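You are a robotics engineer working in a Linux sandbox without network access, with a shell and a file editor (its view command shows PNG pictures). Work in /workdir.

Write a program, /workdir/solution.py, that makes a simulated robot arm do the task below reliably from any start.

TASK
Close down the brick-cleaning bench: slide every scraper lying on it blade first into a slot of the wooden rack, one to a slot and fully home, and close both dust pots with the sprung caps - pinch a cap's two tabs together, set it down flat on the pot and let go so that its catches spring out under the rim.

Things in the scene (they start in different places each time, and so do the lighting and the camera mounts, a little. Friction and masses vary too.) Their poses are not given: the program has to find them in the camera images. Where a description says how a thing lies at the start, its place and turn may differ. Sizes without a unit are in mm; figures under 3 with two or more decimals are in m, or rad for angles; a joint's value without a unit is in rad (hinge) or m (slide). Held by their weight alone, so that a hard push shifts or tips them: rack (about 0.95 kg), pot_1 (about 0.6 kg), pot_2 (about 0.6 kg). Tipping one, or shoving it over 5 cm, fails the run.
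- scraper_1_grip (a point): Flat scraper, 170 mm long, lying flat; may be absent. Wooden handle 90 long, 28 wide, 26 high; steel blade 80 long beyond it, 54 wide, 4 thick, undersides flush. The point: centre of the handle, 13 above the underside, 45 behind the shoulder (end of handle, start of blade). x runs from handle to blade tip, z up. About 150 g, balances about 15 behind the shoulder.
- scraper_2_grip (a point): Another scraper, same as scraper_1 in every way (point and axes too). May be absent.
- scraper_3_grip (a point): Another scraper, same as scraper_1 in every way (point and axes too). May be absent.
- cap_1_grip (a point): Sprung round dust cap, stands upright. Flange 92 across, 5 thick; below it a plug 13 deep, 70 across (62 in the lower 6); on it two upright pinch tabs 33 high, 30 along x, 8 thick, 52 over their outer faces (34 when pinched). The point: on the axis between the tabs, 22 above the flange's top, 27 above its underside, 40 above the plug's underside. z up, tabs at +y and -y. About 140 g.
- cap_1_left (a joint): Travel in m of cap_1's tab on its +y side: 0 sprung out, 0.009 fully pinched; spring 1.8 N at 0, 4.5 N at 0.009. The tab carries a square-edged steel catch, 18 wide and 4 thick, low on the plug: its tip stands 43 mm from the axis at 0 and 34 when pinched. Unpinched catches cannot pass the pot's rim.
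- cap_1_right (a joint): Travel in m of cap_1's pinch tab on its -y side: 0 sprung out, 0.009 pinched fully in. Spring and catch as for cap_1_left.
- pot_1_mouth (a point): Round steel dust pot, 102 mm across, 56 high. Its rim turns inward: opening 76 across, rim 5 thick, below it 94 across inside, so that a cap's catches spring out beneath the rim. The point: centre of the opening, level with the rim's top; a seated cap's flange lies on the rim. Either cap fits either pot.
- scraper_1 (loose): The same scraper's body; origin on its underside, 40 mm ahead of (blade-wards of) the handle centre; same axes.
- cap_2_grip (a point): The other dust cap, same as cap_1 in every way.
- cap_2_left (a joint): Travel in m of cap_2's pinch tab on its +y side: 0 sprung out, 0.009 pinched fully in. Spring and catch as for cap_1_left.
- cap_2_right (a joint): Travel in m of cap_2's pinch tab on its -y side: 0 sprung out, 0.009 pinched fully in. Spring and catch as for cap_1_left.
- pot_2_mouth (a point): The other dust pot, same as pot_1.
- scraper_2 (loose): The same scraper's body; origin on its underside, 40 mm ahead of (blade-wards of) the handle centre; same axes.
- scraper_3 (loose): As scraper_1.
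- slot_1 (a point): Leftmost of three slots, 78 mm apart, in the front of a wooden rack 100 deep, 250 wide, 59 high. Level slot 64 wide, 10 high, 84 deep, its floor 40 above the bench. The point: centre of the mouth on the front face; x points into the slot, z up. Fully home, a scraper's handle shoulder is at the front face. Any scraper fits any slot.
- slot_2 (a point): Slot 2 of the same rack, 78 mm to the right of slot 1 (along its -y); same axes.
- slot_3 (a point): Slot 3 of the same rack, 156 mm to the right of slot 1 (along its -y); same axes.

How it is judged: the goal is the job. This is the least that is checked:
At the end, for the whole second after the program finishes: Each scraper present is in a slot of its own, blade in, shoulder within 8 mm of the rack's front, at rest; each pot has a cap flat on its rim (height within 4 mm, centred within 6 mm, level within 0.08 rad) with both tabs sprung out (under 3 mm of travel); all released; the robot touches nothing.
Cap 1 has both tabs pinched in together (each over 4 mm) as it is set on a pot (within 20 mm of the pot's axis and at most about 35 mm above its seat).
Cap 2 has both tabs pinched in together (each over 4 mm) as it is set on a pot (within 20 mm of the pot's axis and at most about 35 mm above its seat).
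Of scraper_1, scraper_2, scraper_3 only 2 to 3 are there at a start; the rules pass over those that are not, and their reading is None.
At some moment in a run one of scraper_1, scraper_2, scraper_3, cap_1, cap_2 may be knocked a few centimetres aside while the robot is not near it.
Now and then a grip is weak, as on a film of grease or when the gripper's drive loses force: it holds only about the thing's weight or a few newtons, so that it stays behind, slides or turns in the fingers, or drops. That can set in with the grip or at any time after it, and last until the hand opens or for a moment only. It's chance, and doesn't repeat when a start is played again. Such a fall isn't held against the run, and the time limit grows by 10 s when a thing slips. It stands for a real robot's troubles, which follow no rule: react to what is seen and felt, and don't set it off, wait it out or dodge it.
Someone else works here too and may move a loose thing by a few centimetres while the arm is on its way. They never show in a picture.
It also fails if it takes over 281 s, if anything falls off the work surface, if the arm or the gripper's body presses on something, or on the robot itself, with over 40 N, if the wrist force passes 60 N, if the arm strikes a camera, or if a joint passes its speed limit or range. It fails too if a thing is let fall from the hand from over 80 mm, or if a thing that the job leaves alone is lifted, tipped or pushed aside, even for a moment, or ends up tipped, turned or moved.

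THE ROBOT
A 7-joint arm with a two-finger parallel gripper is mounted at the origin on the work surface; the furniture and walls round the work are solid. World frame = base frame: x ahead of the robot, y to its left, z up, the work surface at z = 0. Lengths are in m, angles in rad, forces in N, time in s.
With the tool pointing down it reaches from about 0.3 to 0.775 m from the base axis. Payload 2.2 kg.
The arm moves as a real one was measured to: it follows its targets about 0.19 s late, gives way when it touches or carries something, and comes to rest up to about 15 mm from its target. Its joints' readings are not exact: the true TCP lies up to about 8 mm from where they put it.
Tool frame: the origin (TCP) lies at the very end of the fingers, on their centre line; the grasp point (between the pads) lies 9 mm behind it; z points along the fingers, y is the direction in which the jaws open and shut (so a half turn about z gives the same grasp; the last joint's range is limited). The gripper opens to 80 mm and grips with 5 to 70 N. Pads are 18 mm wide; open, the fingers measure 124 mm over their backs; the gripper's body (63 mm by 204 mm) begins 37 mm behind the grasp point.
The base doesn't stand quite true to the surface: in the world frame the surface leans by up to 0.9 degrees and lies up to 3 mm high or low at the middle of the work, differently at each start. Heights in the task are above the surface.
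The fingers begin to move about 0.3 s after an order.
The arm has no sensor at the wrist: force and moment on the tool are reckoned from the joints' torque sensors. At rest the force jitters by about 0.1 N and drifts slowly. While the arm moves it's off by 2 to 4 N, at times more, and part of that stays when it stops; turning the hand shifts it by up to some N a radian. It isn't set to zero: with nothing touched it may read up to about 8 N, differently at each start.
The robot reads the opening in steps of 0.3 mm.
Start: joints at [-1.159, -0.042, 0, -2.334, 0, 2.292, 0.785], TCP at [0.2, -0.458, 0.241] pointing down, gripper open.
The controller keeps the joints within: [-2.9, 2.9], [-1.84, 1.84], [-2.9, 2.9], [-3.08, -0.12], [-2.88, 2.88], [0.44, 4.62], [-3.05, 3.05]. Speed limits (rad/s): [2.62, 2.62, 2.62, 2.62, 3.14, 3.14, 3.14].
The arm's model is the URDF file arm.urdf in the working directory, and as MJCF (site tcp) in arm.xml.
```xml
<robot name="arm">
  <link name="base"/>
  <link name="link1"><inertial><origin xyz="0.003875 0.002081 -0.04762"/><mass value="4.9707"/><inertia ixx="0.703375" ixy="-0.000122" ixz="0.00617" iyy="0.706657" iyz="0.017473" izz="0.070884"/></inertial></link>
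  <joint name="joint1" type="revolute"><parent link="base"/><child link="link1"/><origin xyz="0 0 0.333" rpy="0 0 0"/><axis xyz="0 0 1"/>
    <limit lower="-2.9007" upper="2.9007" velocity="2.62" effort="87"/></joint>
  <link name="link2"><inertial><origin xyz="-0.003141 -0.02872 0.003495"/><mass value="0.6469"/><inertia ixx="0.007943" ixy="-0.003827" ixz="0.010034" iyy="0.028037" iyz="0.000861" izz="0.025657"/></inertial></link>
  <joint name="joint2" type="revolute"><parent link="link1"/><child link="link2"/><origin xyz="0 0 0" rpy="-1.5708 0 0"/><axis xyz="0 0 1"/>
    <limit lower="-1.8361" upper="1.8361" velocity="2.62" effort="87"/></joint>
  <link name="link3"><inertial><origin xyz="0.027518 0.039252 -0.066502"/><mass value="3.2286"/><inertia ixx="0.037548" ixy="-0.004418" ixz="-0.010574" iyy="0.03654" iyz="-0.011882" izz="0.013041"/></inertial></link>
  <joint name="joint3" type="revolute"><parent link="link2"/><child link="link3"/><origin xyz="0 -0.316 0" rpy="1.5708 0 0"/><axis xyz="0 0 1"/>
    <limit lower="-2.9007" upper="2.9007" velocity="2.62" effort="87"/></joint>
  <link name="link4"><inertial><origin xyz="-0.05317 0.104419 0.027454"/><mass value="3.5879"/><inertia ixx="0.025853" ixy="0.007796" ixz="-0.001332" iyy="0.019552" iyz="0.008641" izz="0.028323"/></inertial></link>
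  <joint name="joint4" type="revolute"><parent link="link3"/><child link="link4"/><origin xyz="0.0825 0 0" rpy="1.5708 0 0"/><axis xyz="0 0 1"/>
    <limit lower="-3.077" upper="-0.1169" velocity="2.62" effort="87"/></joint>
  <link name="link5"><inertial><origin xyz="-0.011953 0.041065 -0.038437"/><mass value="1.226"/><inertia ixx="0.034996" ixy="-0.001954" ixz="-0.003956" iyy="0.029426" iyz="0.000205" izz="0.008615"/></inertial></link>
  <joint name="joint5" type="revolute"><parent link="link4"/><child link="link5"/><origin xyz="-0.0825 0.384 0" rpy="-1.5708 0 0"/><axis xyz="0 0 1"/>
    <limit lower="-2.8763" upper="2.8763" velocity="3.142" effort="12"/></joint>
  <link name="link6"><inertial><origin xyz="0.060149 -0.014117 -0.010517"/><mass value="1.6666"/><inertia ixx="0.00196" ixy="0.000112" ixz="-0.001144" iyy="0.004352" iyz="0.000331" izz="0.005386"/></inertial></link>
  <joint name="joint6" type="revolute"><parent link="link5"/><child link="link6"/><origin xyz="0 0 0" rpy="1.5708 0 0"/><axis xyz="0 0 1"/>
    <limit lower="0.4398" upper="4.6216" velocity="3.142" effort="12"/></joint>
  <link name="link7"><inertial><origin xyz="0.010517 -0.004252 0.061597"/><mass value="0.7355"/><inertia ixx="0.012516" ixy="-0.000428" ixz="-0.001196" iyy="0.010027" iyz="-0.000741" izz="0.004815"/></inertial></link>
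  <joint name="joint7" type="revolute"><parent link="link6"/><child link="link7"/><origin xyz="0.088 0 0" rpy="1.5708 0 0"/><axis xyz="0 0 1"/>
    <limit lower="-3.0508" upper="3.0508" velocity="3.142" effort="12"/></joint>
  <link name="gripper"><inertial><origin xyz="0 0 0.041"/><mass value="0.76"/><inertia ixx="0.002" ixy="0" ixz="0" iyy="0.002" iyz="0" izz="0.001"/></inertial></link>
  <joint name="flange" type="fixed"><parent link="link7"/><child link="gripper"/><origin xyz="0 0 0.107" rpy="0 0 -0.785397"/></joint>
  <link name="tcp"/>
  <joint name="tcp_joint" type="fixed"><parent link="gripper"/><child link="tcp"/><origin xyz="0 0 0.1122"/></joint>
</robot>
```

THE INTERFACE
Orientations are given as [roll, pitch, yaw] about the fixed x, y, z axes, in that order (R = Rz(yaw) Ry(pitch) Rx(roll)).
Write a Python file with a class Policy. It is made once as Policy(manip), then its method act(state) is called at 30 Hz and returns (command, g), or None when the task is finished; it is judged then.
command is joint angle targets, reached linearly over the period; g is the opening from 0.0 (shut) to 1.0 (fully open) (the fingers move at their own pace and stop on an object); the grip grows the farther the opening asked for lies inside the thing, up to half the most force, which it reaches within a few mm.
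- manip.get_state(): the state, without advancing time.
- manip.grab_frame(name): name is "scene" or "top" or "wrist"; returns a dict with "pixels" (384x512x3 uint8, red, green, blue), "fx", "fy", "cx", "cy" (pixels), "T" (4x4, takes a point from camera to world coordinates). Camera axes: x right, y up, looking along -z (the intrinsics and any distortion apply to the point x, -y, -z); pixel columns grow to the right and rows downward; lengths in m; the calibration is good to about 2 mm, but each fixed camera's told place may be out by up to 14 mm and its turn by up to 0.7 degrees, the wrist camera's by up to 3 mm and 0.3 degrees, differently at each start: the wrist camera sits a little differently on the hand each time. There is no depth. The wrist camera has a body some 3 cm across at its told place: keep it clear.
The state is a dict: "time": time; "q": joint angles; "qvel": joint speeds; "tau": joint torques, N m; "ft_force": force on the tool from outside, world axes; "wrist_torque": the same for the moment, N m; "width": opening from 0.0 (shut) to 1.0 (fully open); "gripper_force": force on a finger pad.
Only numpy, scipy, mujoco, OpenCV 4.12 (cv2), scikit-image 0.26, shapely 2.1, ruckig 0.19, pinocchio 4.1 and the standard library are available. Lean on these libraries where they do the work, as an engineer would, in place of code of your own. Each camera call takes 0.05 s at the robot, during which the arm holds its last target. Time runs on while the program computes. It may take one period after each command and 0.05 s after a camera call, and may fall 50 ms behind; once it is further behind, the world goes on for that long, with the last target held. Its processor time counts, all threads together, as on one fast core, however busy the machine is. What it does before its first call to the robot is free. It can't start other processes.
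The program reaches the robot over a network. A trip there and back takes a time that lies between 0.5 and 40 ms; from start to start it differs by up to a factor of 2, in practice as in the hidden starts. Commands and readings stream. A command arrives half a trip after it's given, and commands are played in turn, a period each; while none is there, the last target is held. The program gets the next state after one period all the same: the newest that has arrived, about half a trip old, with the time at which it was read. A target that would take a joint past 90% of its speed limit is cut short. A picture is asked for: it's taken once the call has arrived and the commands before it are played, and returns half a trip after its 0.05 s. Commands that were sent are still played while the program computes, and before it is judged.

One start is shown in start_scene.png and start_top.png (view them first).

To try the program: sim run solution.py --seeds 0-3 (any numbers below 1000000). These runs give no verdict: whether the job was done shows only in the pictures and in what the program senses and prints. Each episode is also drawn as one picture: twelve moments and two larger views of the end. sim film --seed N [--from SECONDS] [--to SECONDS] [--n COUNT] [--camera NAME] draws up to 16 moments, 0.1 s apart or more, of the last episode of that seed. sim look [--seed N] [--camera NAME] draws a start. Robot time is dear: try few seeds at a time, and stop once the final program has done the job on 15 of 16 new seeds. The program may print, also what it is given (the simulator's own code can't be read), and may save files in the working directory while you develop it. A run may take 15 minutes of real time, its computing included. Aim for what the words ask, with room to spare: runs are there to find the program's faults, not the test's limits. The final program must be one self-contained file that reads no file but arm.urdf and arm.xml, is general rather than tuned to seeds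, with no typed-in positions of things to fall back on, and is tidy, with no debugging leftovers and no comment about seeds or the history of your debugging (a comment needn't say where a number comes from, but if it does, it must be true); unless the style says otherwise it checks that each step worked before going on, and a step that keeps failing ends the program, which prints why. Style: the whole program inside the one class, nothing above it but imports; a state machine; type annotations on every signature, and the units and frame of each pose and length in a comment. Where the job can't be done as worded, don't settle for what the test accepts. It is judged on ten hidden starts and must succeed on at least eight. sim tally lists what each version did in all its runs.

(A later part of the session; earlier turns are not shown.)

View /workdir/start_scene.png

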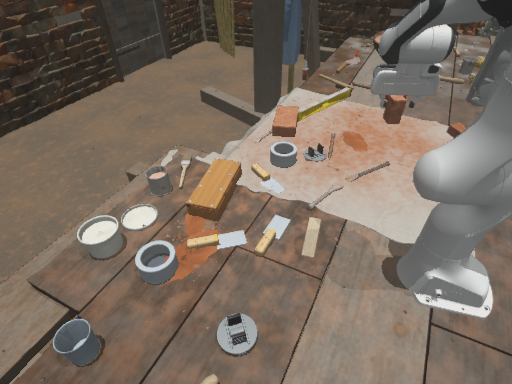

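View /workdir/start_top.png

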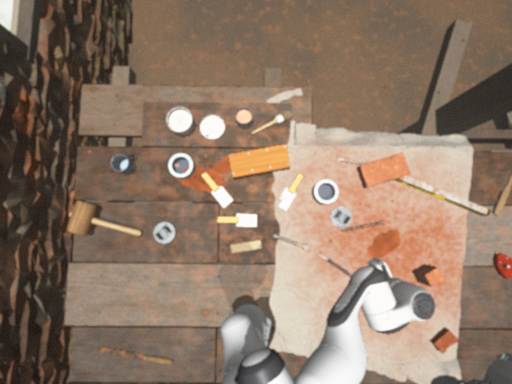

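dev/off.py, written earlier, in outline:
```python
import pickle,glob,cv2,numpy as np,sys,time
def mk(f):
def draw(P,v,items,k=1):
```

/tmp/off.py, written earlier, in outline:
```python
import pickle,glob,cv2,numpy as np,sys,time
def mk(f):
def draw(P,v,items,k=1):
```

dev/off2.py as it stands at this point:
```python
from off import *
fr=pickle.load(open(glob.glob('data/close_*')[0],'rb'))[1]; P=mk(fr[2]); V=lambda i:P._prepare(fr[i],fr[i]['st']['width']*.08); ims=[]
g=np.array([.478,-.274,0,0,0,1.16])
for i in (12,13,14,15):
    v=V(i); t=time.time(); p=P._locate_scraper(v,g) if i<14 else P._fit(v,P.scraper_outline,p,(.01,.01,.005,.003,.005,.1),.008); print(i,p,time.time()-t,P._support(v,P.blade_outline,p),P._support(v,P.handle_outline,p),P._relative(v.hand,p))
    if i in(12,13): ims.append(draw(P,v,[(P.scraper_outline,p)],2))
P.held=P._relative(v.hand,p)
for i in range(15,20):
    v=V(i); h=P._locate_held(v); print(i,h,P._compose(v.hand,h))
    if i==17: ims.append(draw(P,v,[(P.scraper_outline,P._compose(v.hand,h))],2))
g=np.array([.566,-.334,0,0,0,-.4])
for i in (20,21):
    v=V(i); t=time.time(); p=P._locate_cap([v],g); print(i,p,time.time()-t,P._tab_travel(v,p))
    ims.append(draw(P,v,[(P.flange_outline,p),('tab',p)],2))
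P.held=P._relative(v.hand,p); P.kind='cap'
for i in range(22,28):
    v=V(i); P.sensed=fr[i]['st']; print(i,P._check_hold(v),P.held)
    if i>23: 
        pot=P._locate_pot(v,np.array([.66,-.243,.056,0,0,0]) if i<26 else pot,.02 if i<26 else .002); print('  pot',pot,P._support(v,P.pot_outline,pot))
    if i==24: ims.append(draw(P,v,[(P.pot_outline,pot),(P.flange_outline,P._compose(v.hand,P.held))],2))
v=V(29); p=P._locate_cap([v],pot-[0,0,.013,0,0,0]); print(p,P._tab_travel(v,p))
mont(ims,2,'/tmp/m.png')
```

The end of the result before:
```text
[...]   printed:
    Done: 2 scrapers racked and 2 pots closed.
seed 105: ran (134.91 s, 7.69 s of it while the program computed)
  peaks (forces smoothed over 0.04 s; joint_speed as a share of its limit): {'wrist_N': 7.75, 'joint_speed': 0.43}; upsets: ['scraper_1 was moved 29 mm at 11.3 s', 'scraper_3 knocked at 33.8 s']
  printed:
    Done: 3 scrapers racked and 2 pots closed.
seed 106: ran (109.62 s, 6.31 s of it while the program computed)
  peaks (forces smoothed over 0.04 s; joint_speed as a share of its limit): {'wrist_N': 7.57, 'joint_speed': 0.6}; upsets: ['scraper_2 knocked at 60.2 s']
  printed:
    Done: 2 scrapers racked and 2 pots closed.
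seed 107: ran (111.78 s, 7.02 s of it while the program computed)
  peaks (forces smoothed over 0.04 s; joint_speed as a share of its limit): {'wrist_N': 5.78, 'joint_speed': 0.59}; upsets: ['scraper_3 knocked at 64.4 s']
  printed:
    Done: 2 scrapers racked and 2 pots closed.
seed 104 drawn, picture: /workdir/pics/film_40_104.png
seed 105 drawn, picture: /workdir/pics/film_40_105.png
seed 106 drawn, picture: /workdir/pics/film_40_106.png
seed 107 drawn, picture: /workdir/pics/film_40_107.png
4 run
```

```bash
cd /workdir && cat > dev/ends.py <<'EOF'
import sys,glob,os,cv2,numpy as np
ims=[]
for s in sys.argv[1:]:
    f=max(glob.glob(f'pics/film_*_{s}.png'),key=os.path.getmtime); im=cv2.imread(f)
    w=im[675:,:600]; t=cv2.resize(im[675+110:675+335,600+130:600+430],(600,450),interpolation=cv2.INTER_CUBIC)
    sc=cv2.resize(im[450+40:450+190,900+30:900+230],(600,450),interpolation=cv2.INTER_CUBIC)
    r=np.hstack([w,t,sc]).copy(); cv2.putText(r,s,(10,50),0,1,(0,255,0),2); ims.append(r)
cv2.imwrite('/tmp/ends.png',np.vstack(ims))
EOF
python dev/ends.py 104 105 106 107
```

View /tmp/ends.png

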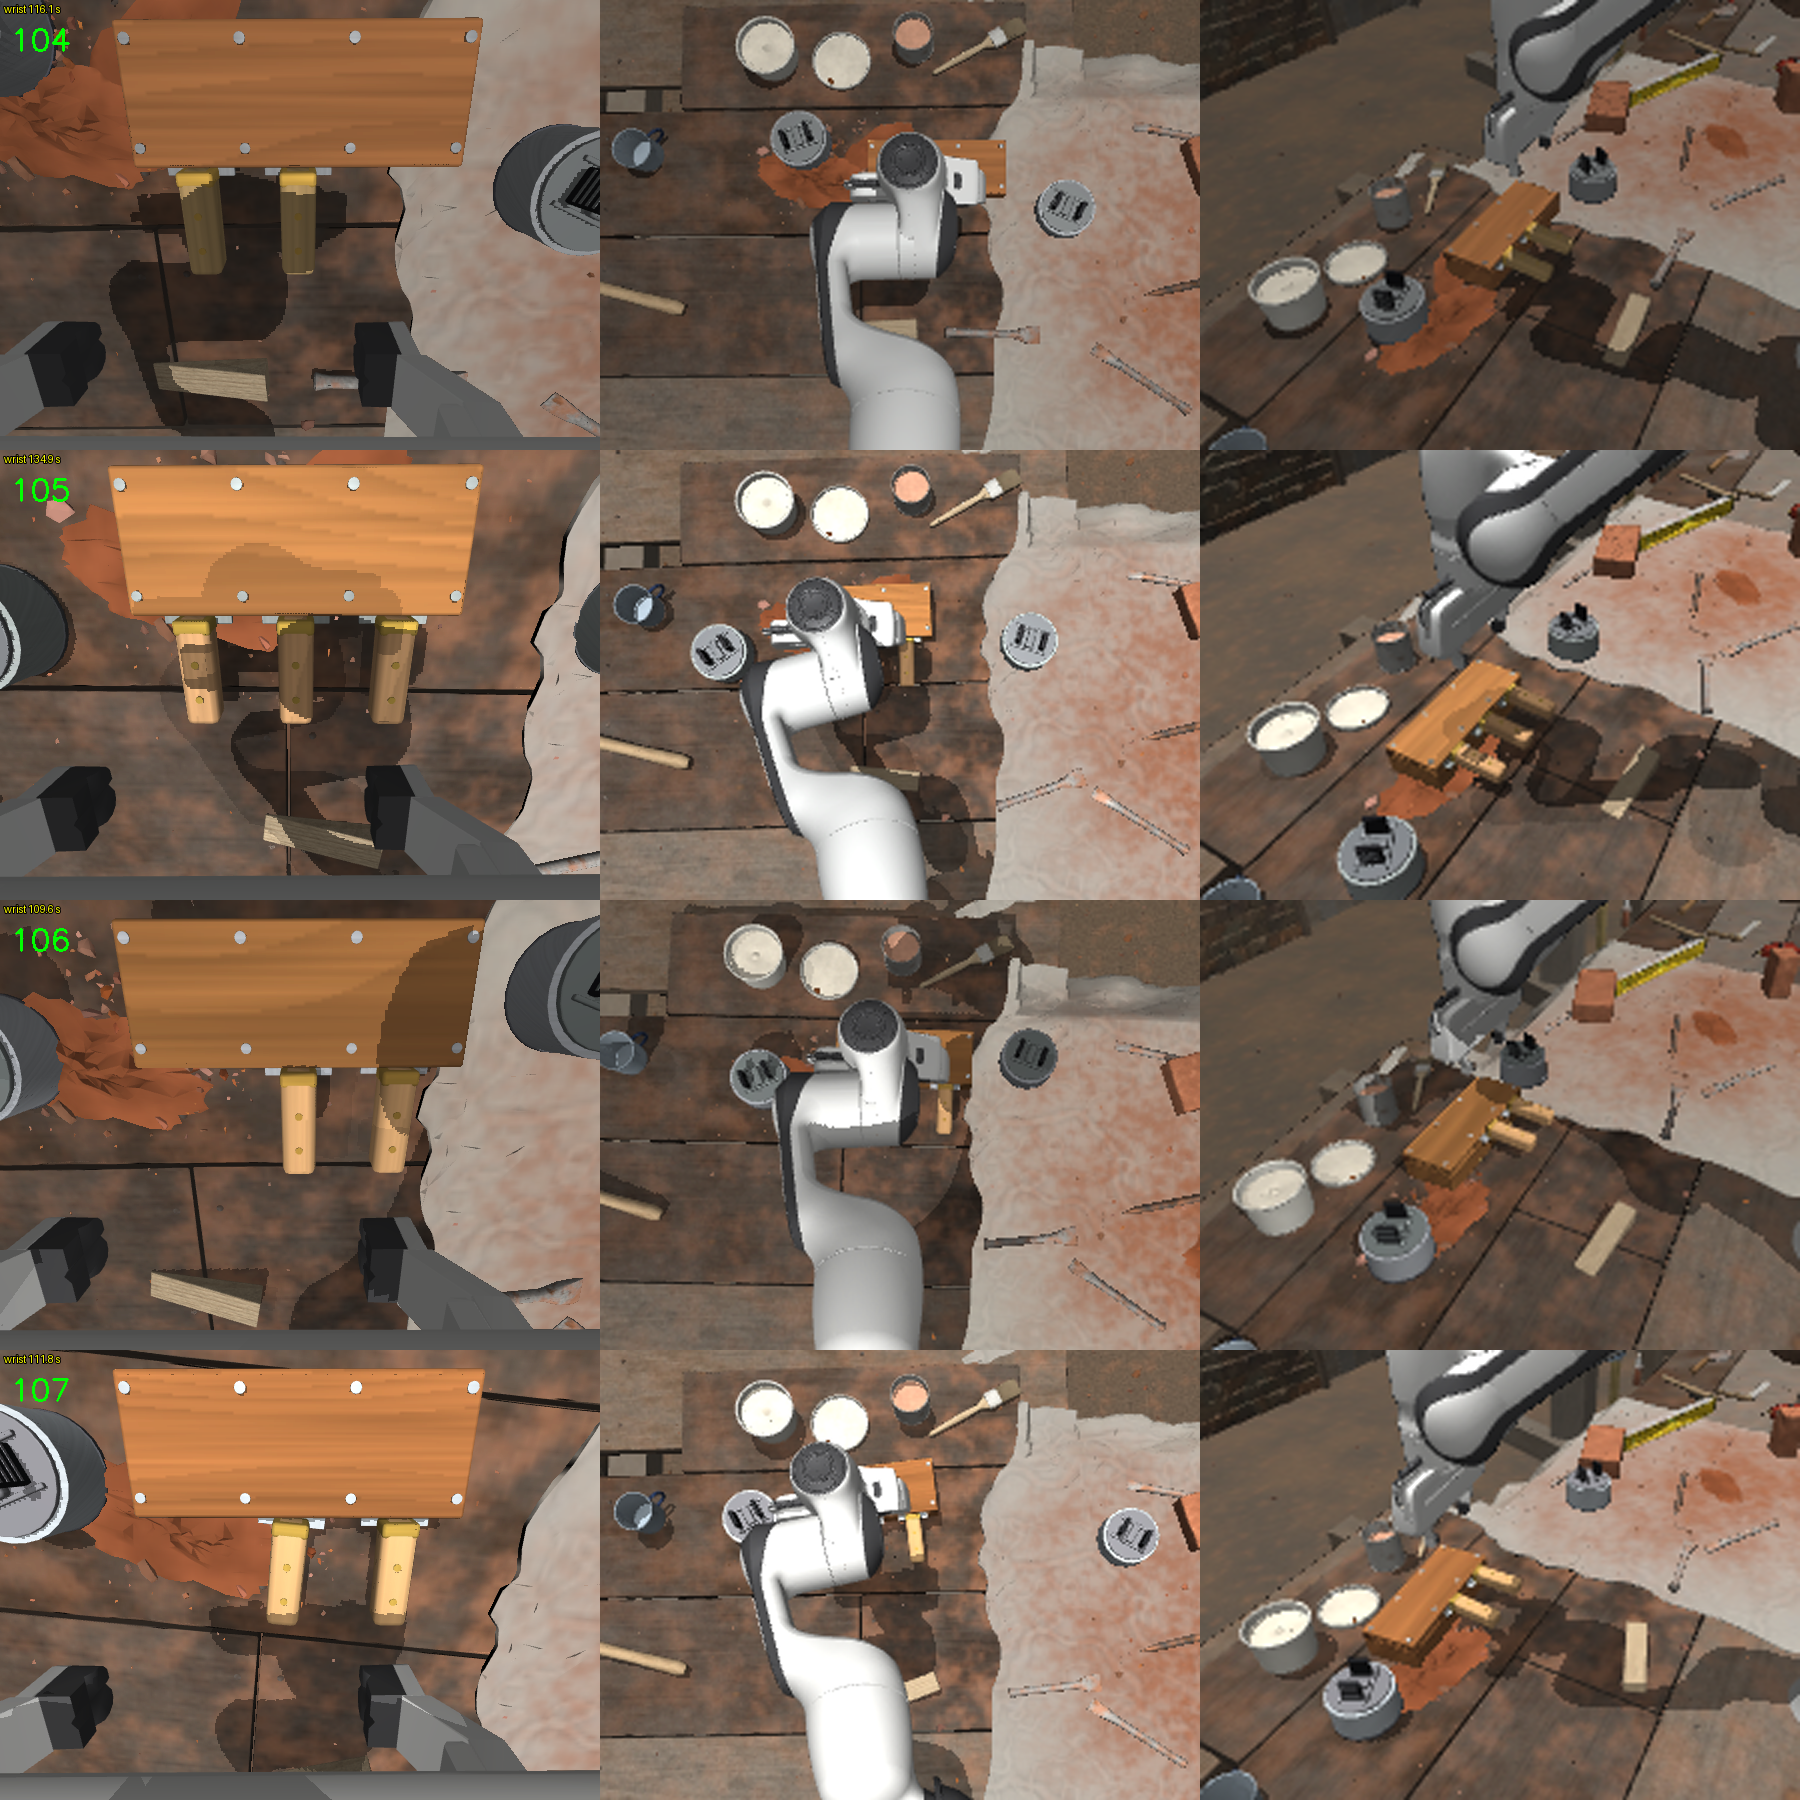

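```bash
cd /workdir && sim run solution.py --seeds 108-111 && python dev/ends.py 108 109 110 111
```

View /tmp/ends.png

```text
seed 108: ran (108.82 s, 7.35 s of it while the program computed)
  peaks (forces smoothed over 0.04 s; joint_speed as a share of its limit): {'wrist_N': 6.32, 'joint_speed': 0.62}; upsets: ['scraper_1 was moved 27 mm at 11.2 s', 'scraper_2 knocked at 60.4 s']
  printed:
    Done: 2 scrapers racked and 2 pots closed.
seed 109: ran (105.67 s, 6.59 s of it while the program computed)
  peaks (forces smoothed over 0.04 s; joint_speed as a share of its limit): {'wrist_N': 6.18, 'joint_speed': 0.61}
  printed:
    Done: 2 scrapers racked and 2 pots closed.
seed 110: ran (115.39 s, 7.7 s of it while the program computed)
  peaks (forces smoothed over 0.04 s; joint_speed as a share of its limit): {'wrist_N': 6.24, 'joint_speed': 0.47}; upsets: ['cap_1 knocked at 48.8 s']
  printed:
    Recovering at 19 s: the scraper was not gripped.
    Done: 2 scrapers racked and 2 pots closed.
seed 111: ran (219.35 s, 18.05 s of it while the program computed)
  peaks (forces smoothed over 0.04 s; joint_speed as a share of its limit): {'wrist_N': 5.57, 'joint_speed': 0.66}; upsets: ['scraper_1 knocked at 12.8 s']
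  printed:
    Recovering at 120 s: a cap was not found.
    Recovering at 132 s: a cap was not found.
    Recovering at 145 s: a cap was not found.
    Recovering at 158 s: a cap was not found.
    Recovering at 170 s: a cap was not found.
    Recovering at 182 s: a cap was not found.
    Recovering at 193 s: a cap was not found.
    Recovering at 206 s: a cap was not found.
    Giving up at 218 s: a cap was not found (6 times).
seed 108 drawn, picture: /workdir/pics/film_44_108.png
seed 109 drawn, picture: /workdir/pics/film_44_109.png
seed 110 drawn, picture: /workdir/pics/film_44_110.png
seed 111 drawn, picture: /workdir/pics/film_44_111.png
4 run
```

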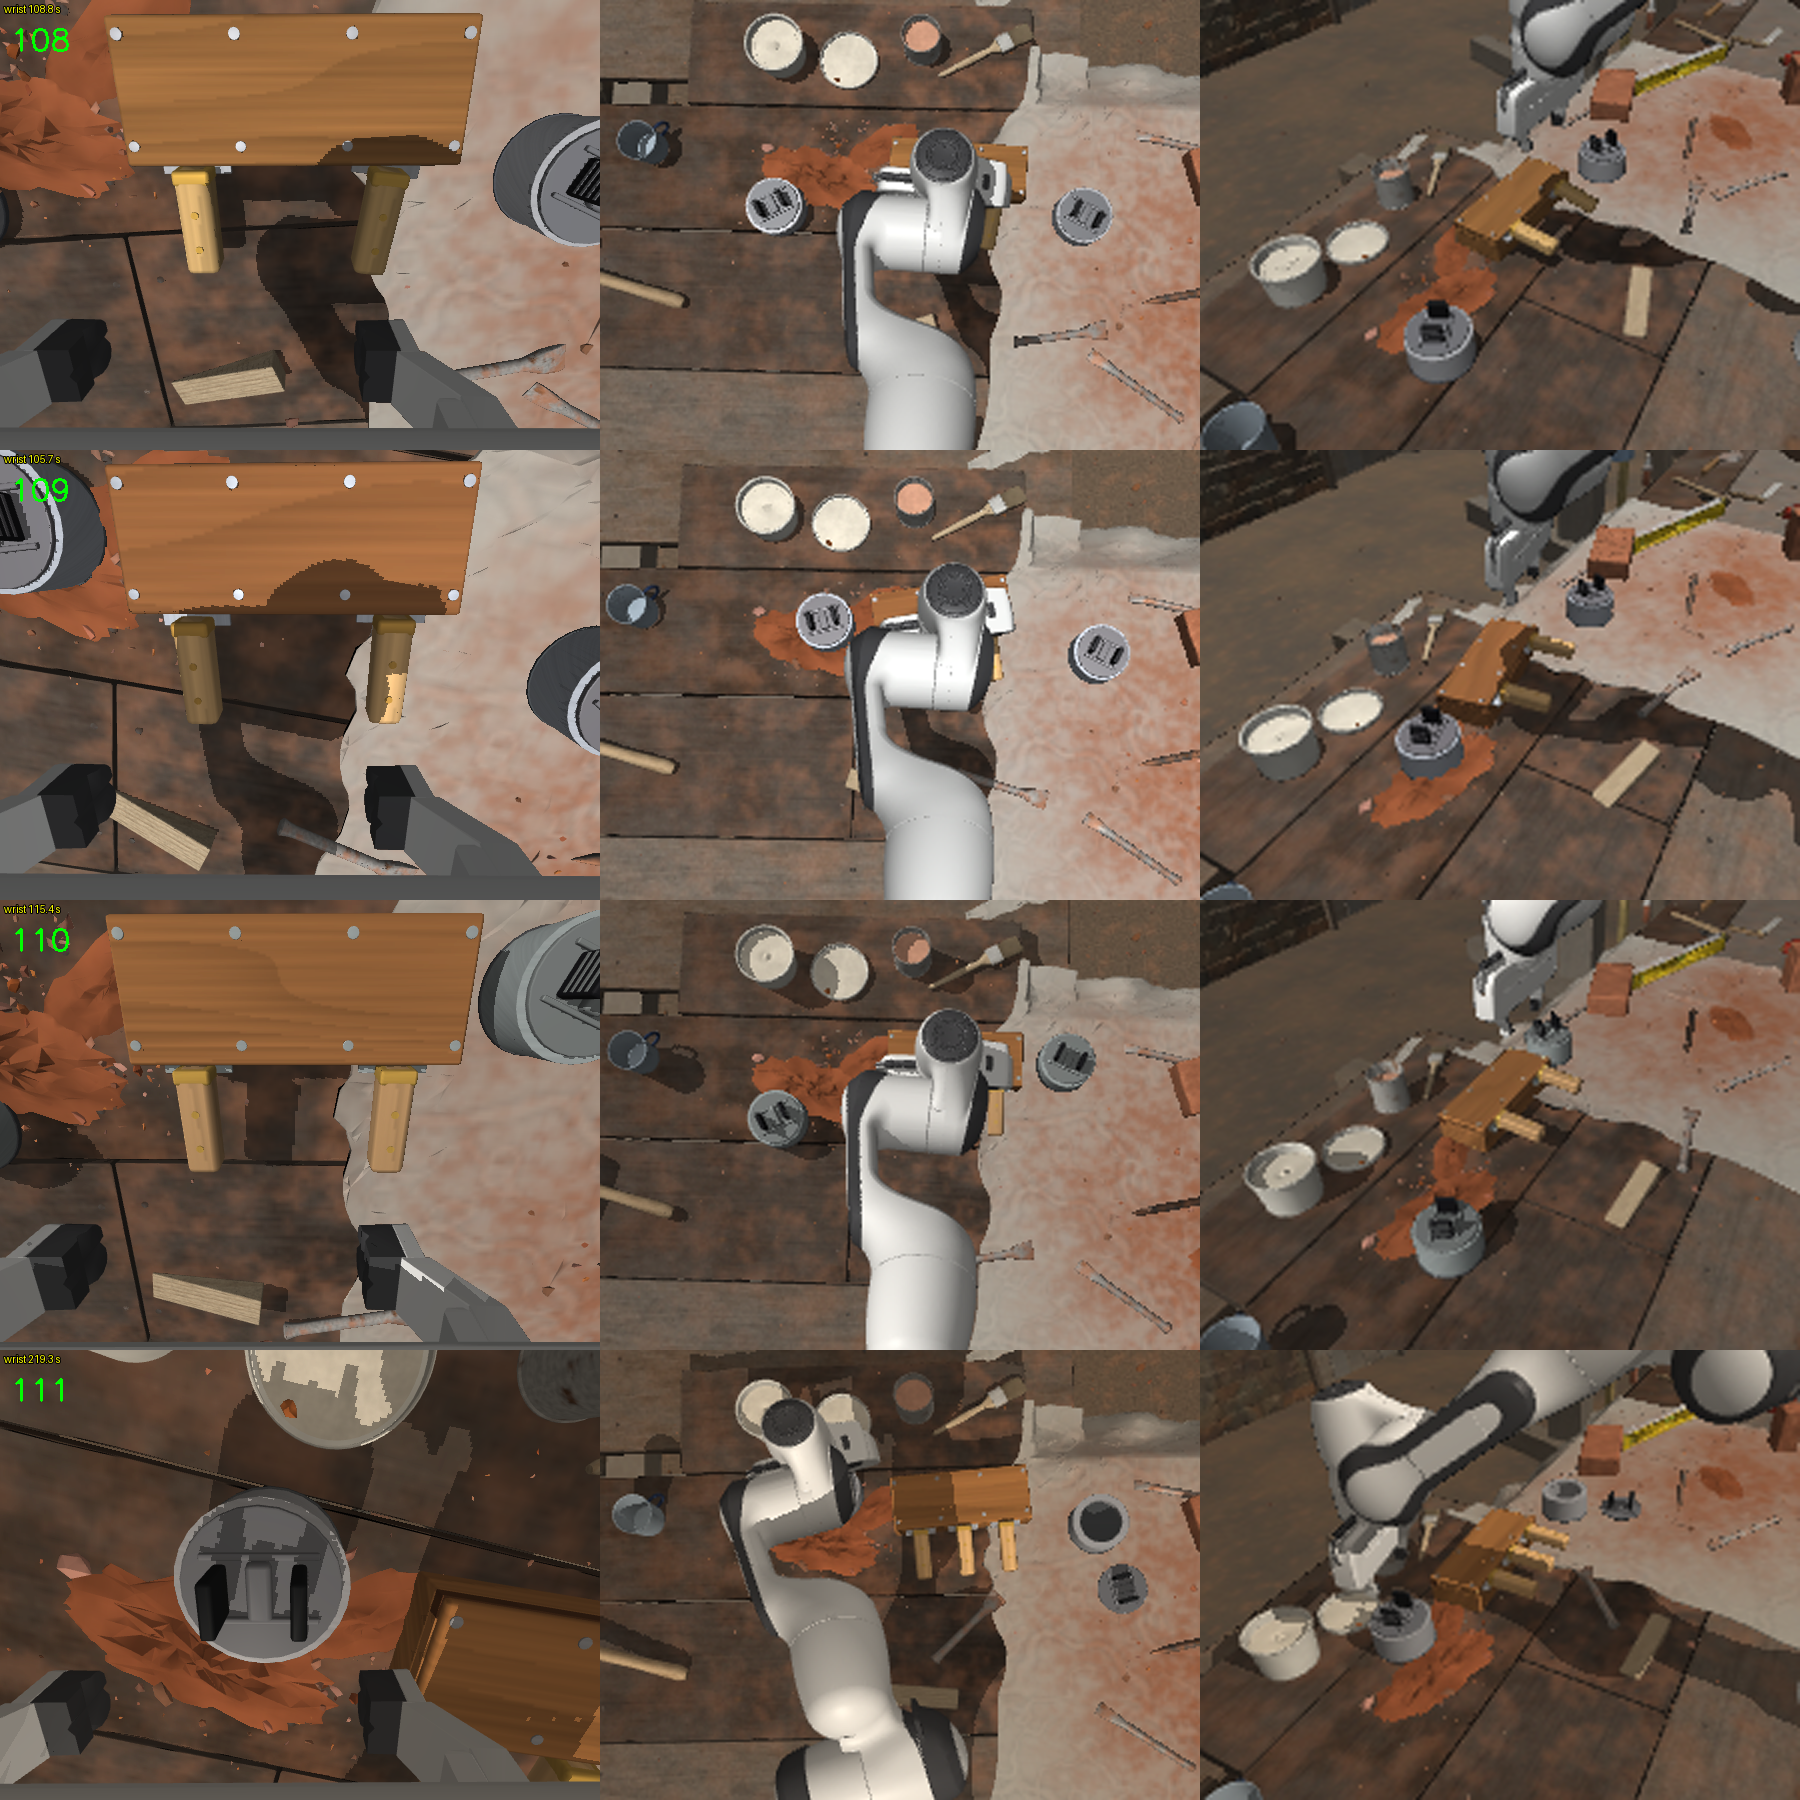

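```bash
cd /workdir && cat > dev/sv.txt <<'EOF'


import pickle as _pk
_Base = Policy
class Policy(_Base):
    def __init__(s, manip):
        class M:
            def grab_frame(_, n):
                f = manip.grab_frame(n); s.frames.append(dict(f, st=s.sensed)); return f
        s.frames=[]
        super().__init__(M())
    def _read_bench(s,v):
        fn=f'data/sv_{int(abs(s.frames[0]["st"]["ft_force"][0])*1e7)%100000:05d}.pkl'; print(fn)
        _pk.dump(s.frames,open(fn,'wb')); s.states={}
        return ""
EOF
cat solution.py dev/sv.txt > dev/dbg.py; sim run dev/dbg.py --seeds 111 | grep "sv_"; sim run dev/dbg.py --seeds 200-219 | grep "sv_" | tr -d '\n'
cat > dev/off2.py <<'EOF'
import sys; sys.path[:0]=['dev','.']
from off import *
def sets():
    for fn in sorted(glob.glob('data/sv_*')):
        fr=pickle.load(open(fn,'rb')); yield fn,fr[0],fr[1:5]
    for fn in sorted(glob.glob('data/run_*.pkl')):
        fr=pickle.load(open(fn,'rb'))[1]; yield fn,fr[0],fr[1:5]
    for fn in sorted(glob.glob('data/survey_*')+glob.glob('data/close_*')):
        fr=pickle.load(open(fn,'rb'))[1]; yield fn,fr[2],fr[3:6]
if __name__=='__main__':
    ims=[]
    for fn,f0,fs in sets():
        P=mk(f0); vs=[P._prepare(f,.08) for f in fs]
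        t=time.time(); r=P._read_bench(vs)
        print(fn,r,round(time.time()-t,2),len(P.pots),len(P.caps),len(P.scrapers),'' if len(P.caps)==2 and len(P.scrapers)>1 else '<<<<<')
        if 'sv_' in fn: ims+=[cv2.resize(draw(P,v,allitems(P) if P.rack is not None else []),None,fx=.6,fy=.6,interpolation=cv2.INTER_AREA) for v in (vs[3],vs[2],vs[0])]
    ims+=[ims[0]*0]*(-len(ims)%6)
    rows=[np.hstack(ims[i:i+6]) for i in range(0,len(ims),6)]
    cv2.imwrite('/tmp/m.png',np.vstack(rows[:6])); cv2.imwrite('/tmp/m2.png',np.vstack(rows[6:]))
EOF
echo; python dev/off2.py
```

```text
    data/sv_31758.pkl
    data/sv_21671.pkl    data/sv_42128.pkl    data/sv_45558.pkl    data/sv_66594.pkl    data/sv_01675.pkl    data/sv_29040.pkl    data/sv_03277.pkl    data/sv_32231.pkl    data/sv_94095.pkl    data/sv_74068.pkl    data/sv_44360.pkl    data/sv_93011.pkl    data/sv_35745.pkl    data/sv_82410.pkl    data/sv_46078.pkl    data/sv_45133.pkl    data/sv_32334.pkl    data/sv_62049.pkl    data/sv_18008.pkl    data/sv_47039.pkl
data/sv_01675.pkl  3.3 2 2 3 
data/sv_03277.pkl  2.64 2 2 3 
data/sv_18008.pkl  2.9 2 2 3 
data/sv_21671.pkl  2.62 2 2 2 
data/sv_29040.pkl  2.74 2 2 3 
data/sv_31758.pkl  2.59 2 1 3 <<<<<
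data/sv_32231.pkl  2.69 2 2 3 
data/sv_32334.pkl  2.99 2 2 3 
data/sv_35745.pkl  2.61 2 2 3 
data/sv_42128.pkl  2.97 2 2 2 
data/sv_44360.pkl  2.64 2 2 3 
data/sv_45133.pkl  2.33 2 2 3 
data/sv_45558.pkl  2.65 2 2 2 
data/sv_46078.pkl  3.15 2 2 3 
data/sv_47039.pkl  3.66 2 2 2 
data/sv_62049.pkl  3.14 2 2 2 
data/sv_66594.pkl  2.82 2 2 3 
data/sv_74068.pkl  3.34 2 2 2 
data/sv_82410.pkl  2.62 2 2 3 
data/sv_93011.pkl  2.52 2 2 3 
data/sv_94095.pkl  3.22 2 2 3 
data/run_25423_036.pkl  2.98 2 2 3 
data/run_25424_190.pkl  2.34 2 2 3 
data/run_25424_623.pkl  2.33 2 2 3 
data/run_25424_928.pkl  2.77 2 2 2 
data/run_26709_913.pkl  2.57 2 2 2 
data/run_26709_986.pkl  2.44 2 2 3 
data/run_27063_913.pkl  2.6 2 2 2 
data/run_27063_986.pkl  2.52 2 2 3 
data/close_20898271.pkl  2.26 2 2 3 
data/survey_20956723.pkl  3.45 2 2 3 
data/survey_20957344.pkl  2.9 2 2 2 
data/survey_20958561.pkl  2.7 2 2 3 
data/survey_20958608.pkl  3.44 2 2 3 
data/survey_20982177.pkl  3.15 2 2 3 
data/survey_20988569.pkl  2.47 2 2 2 
data/survey_21001278.pkl  2.37 2 2 2 
data/survey_21001420.pkl  2.39 2 2 2 
data/survey_21005034.pkl  2.43 2 2 3 
data/survey_21015642.pkl  2.25 2 2 2
```

View /tmp/m.png

View /tmp/m2.png

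```bash
cd /workdir && cat > /tmp/c.py <<'EOF'
import sys; sys.path[:0]=['dev','.']
from off import *
fr=pickle.load(open('data/sv_31758.pkl','rb')); P=mk(fr[0]); vs=[P._prepare(f,.08) for f in fr[1:5]]
g=lambda m: np.dstack([m*255]*3).astype(np.uint8)
rows=[np.hstack([(v.rgb[...,::-1]*255).astype(np.uint8),g(v.maps['steel']),g(v.maps['dark'])]) for v in (vs[0],vs[3])]
cv2.imwrite('/tmp/p.png',np.vstack(rows))
o=P._search
def s(*a):
    r=o(*a); print([(round(x,2),p.round(3).tolist()) for x,p in r]); return r
P._search=s
P._read_bench(vs)
EOF
python /tmp/c.py
```

View /tmp/p.png

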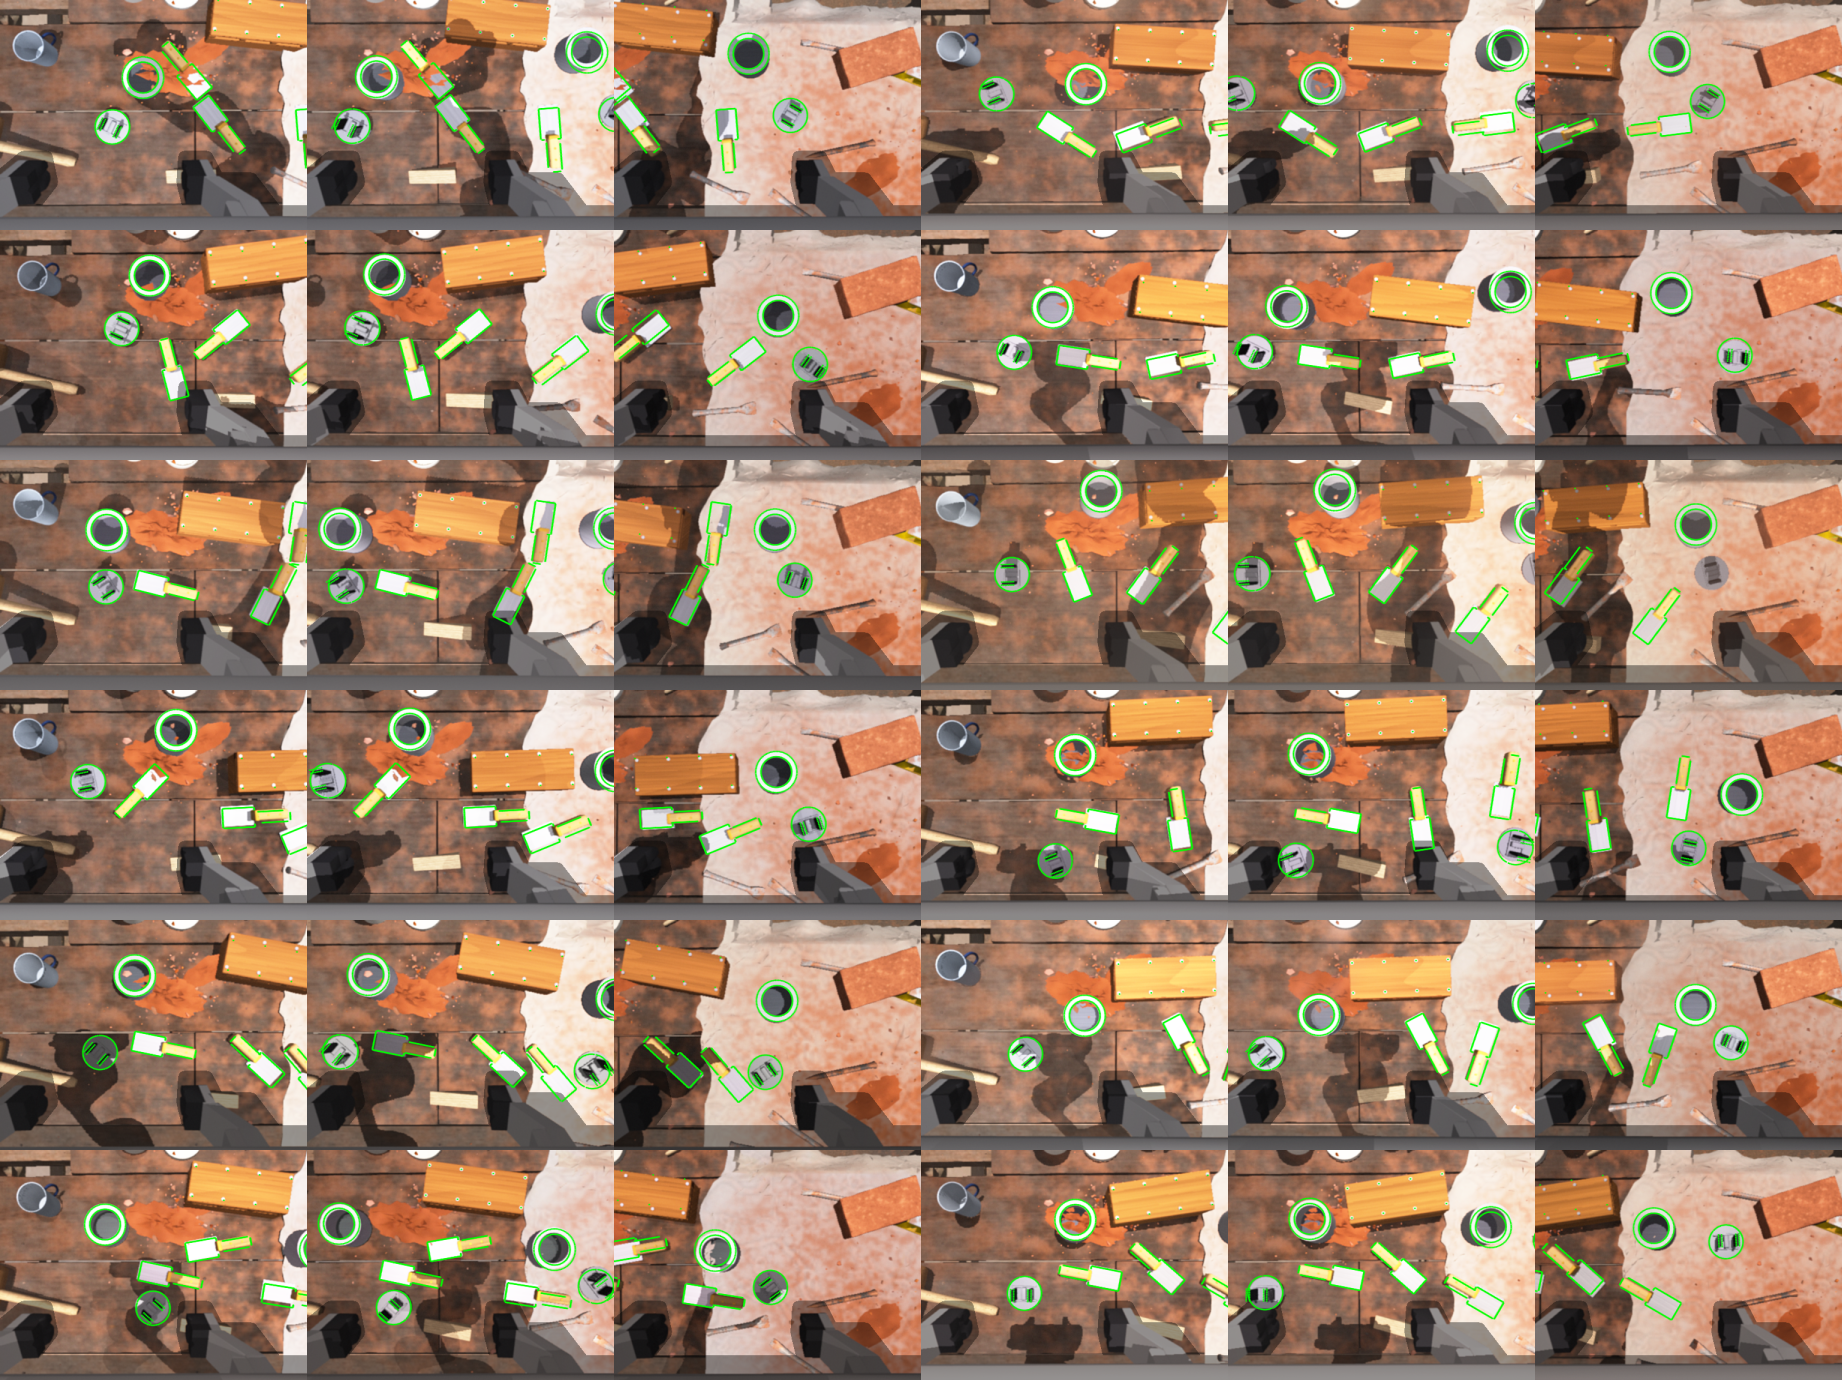

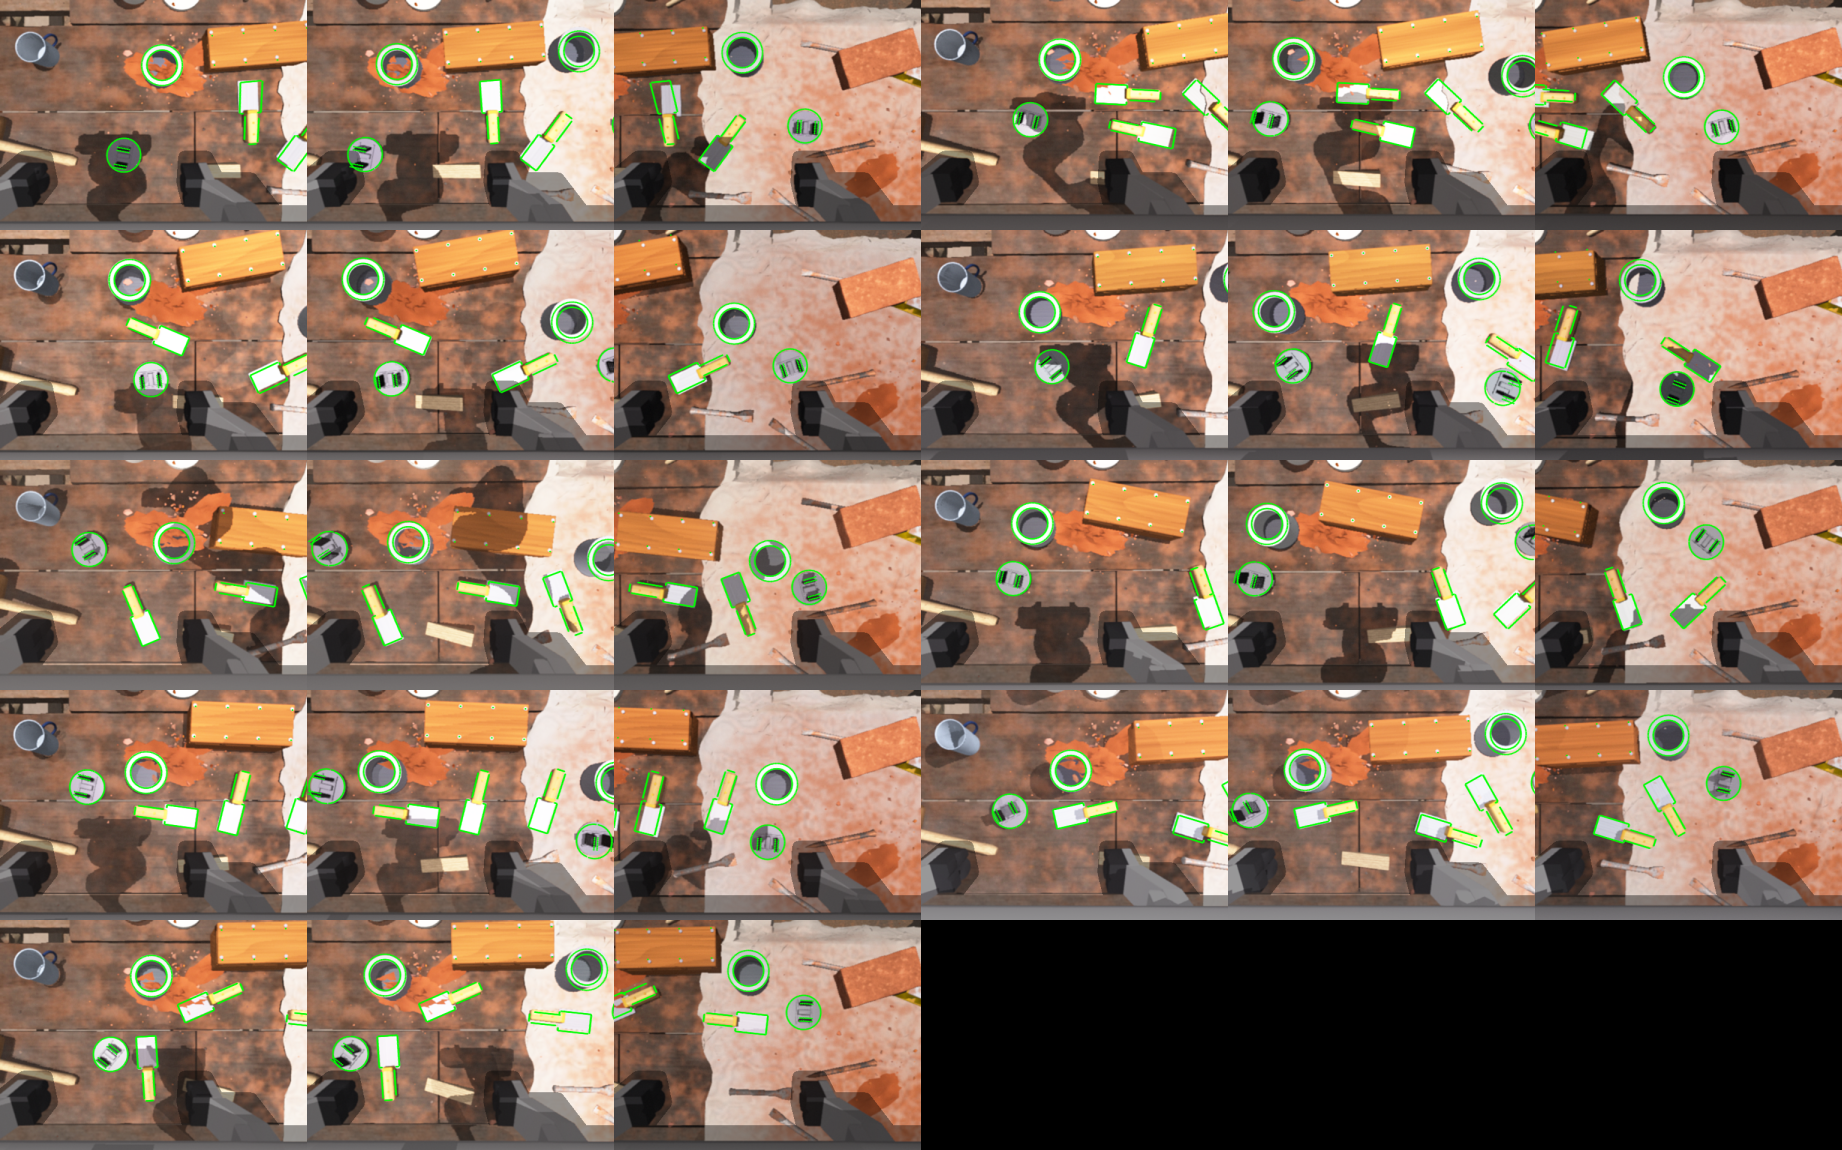

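```text
[(0.66, [0.627, -0.06, 0.04])]
[(0.76, [0.699, 0.177, 0.0]), (0.72, [0.627, -0.315, 0.0]), (0.47, [0.321, -0.528, 0.0]), (0.35, [0.681, 0.513, 0.0]), (0.35, [0.642, 0.54, 0.0]), (0.26, [0.375, 0.528, 0.0])]
[(1.66, [0.495, 0.411, 0.0]), (1.25, [0.678, 0.567, 0.0]), (0.93, [0.471, 0.228, 0.0]), (0.86, [0.669, 0.522, 0.0]), (0.74, [0.366, -0.174, 0.0]), (0.69, [0.465, 0.048, 0.0])]
[(1.63, [0.507, 0.249, -2.793]), (1.47, [0.39, -0.21, 2.443])]
[(1.47, [0.39, -0.21, 2.443]), (1.18, [0.495, 0.03, 2.443])]
[(1.18, [0.495, 0.03, 2.443]), (0.82, [0.567, -0.024, -0.611])]
```

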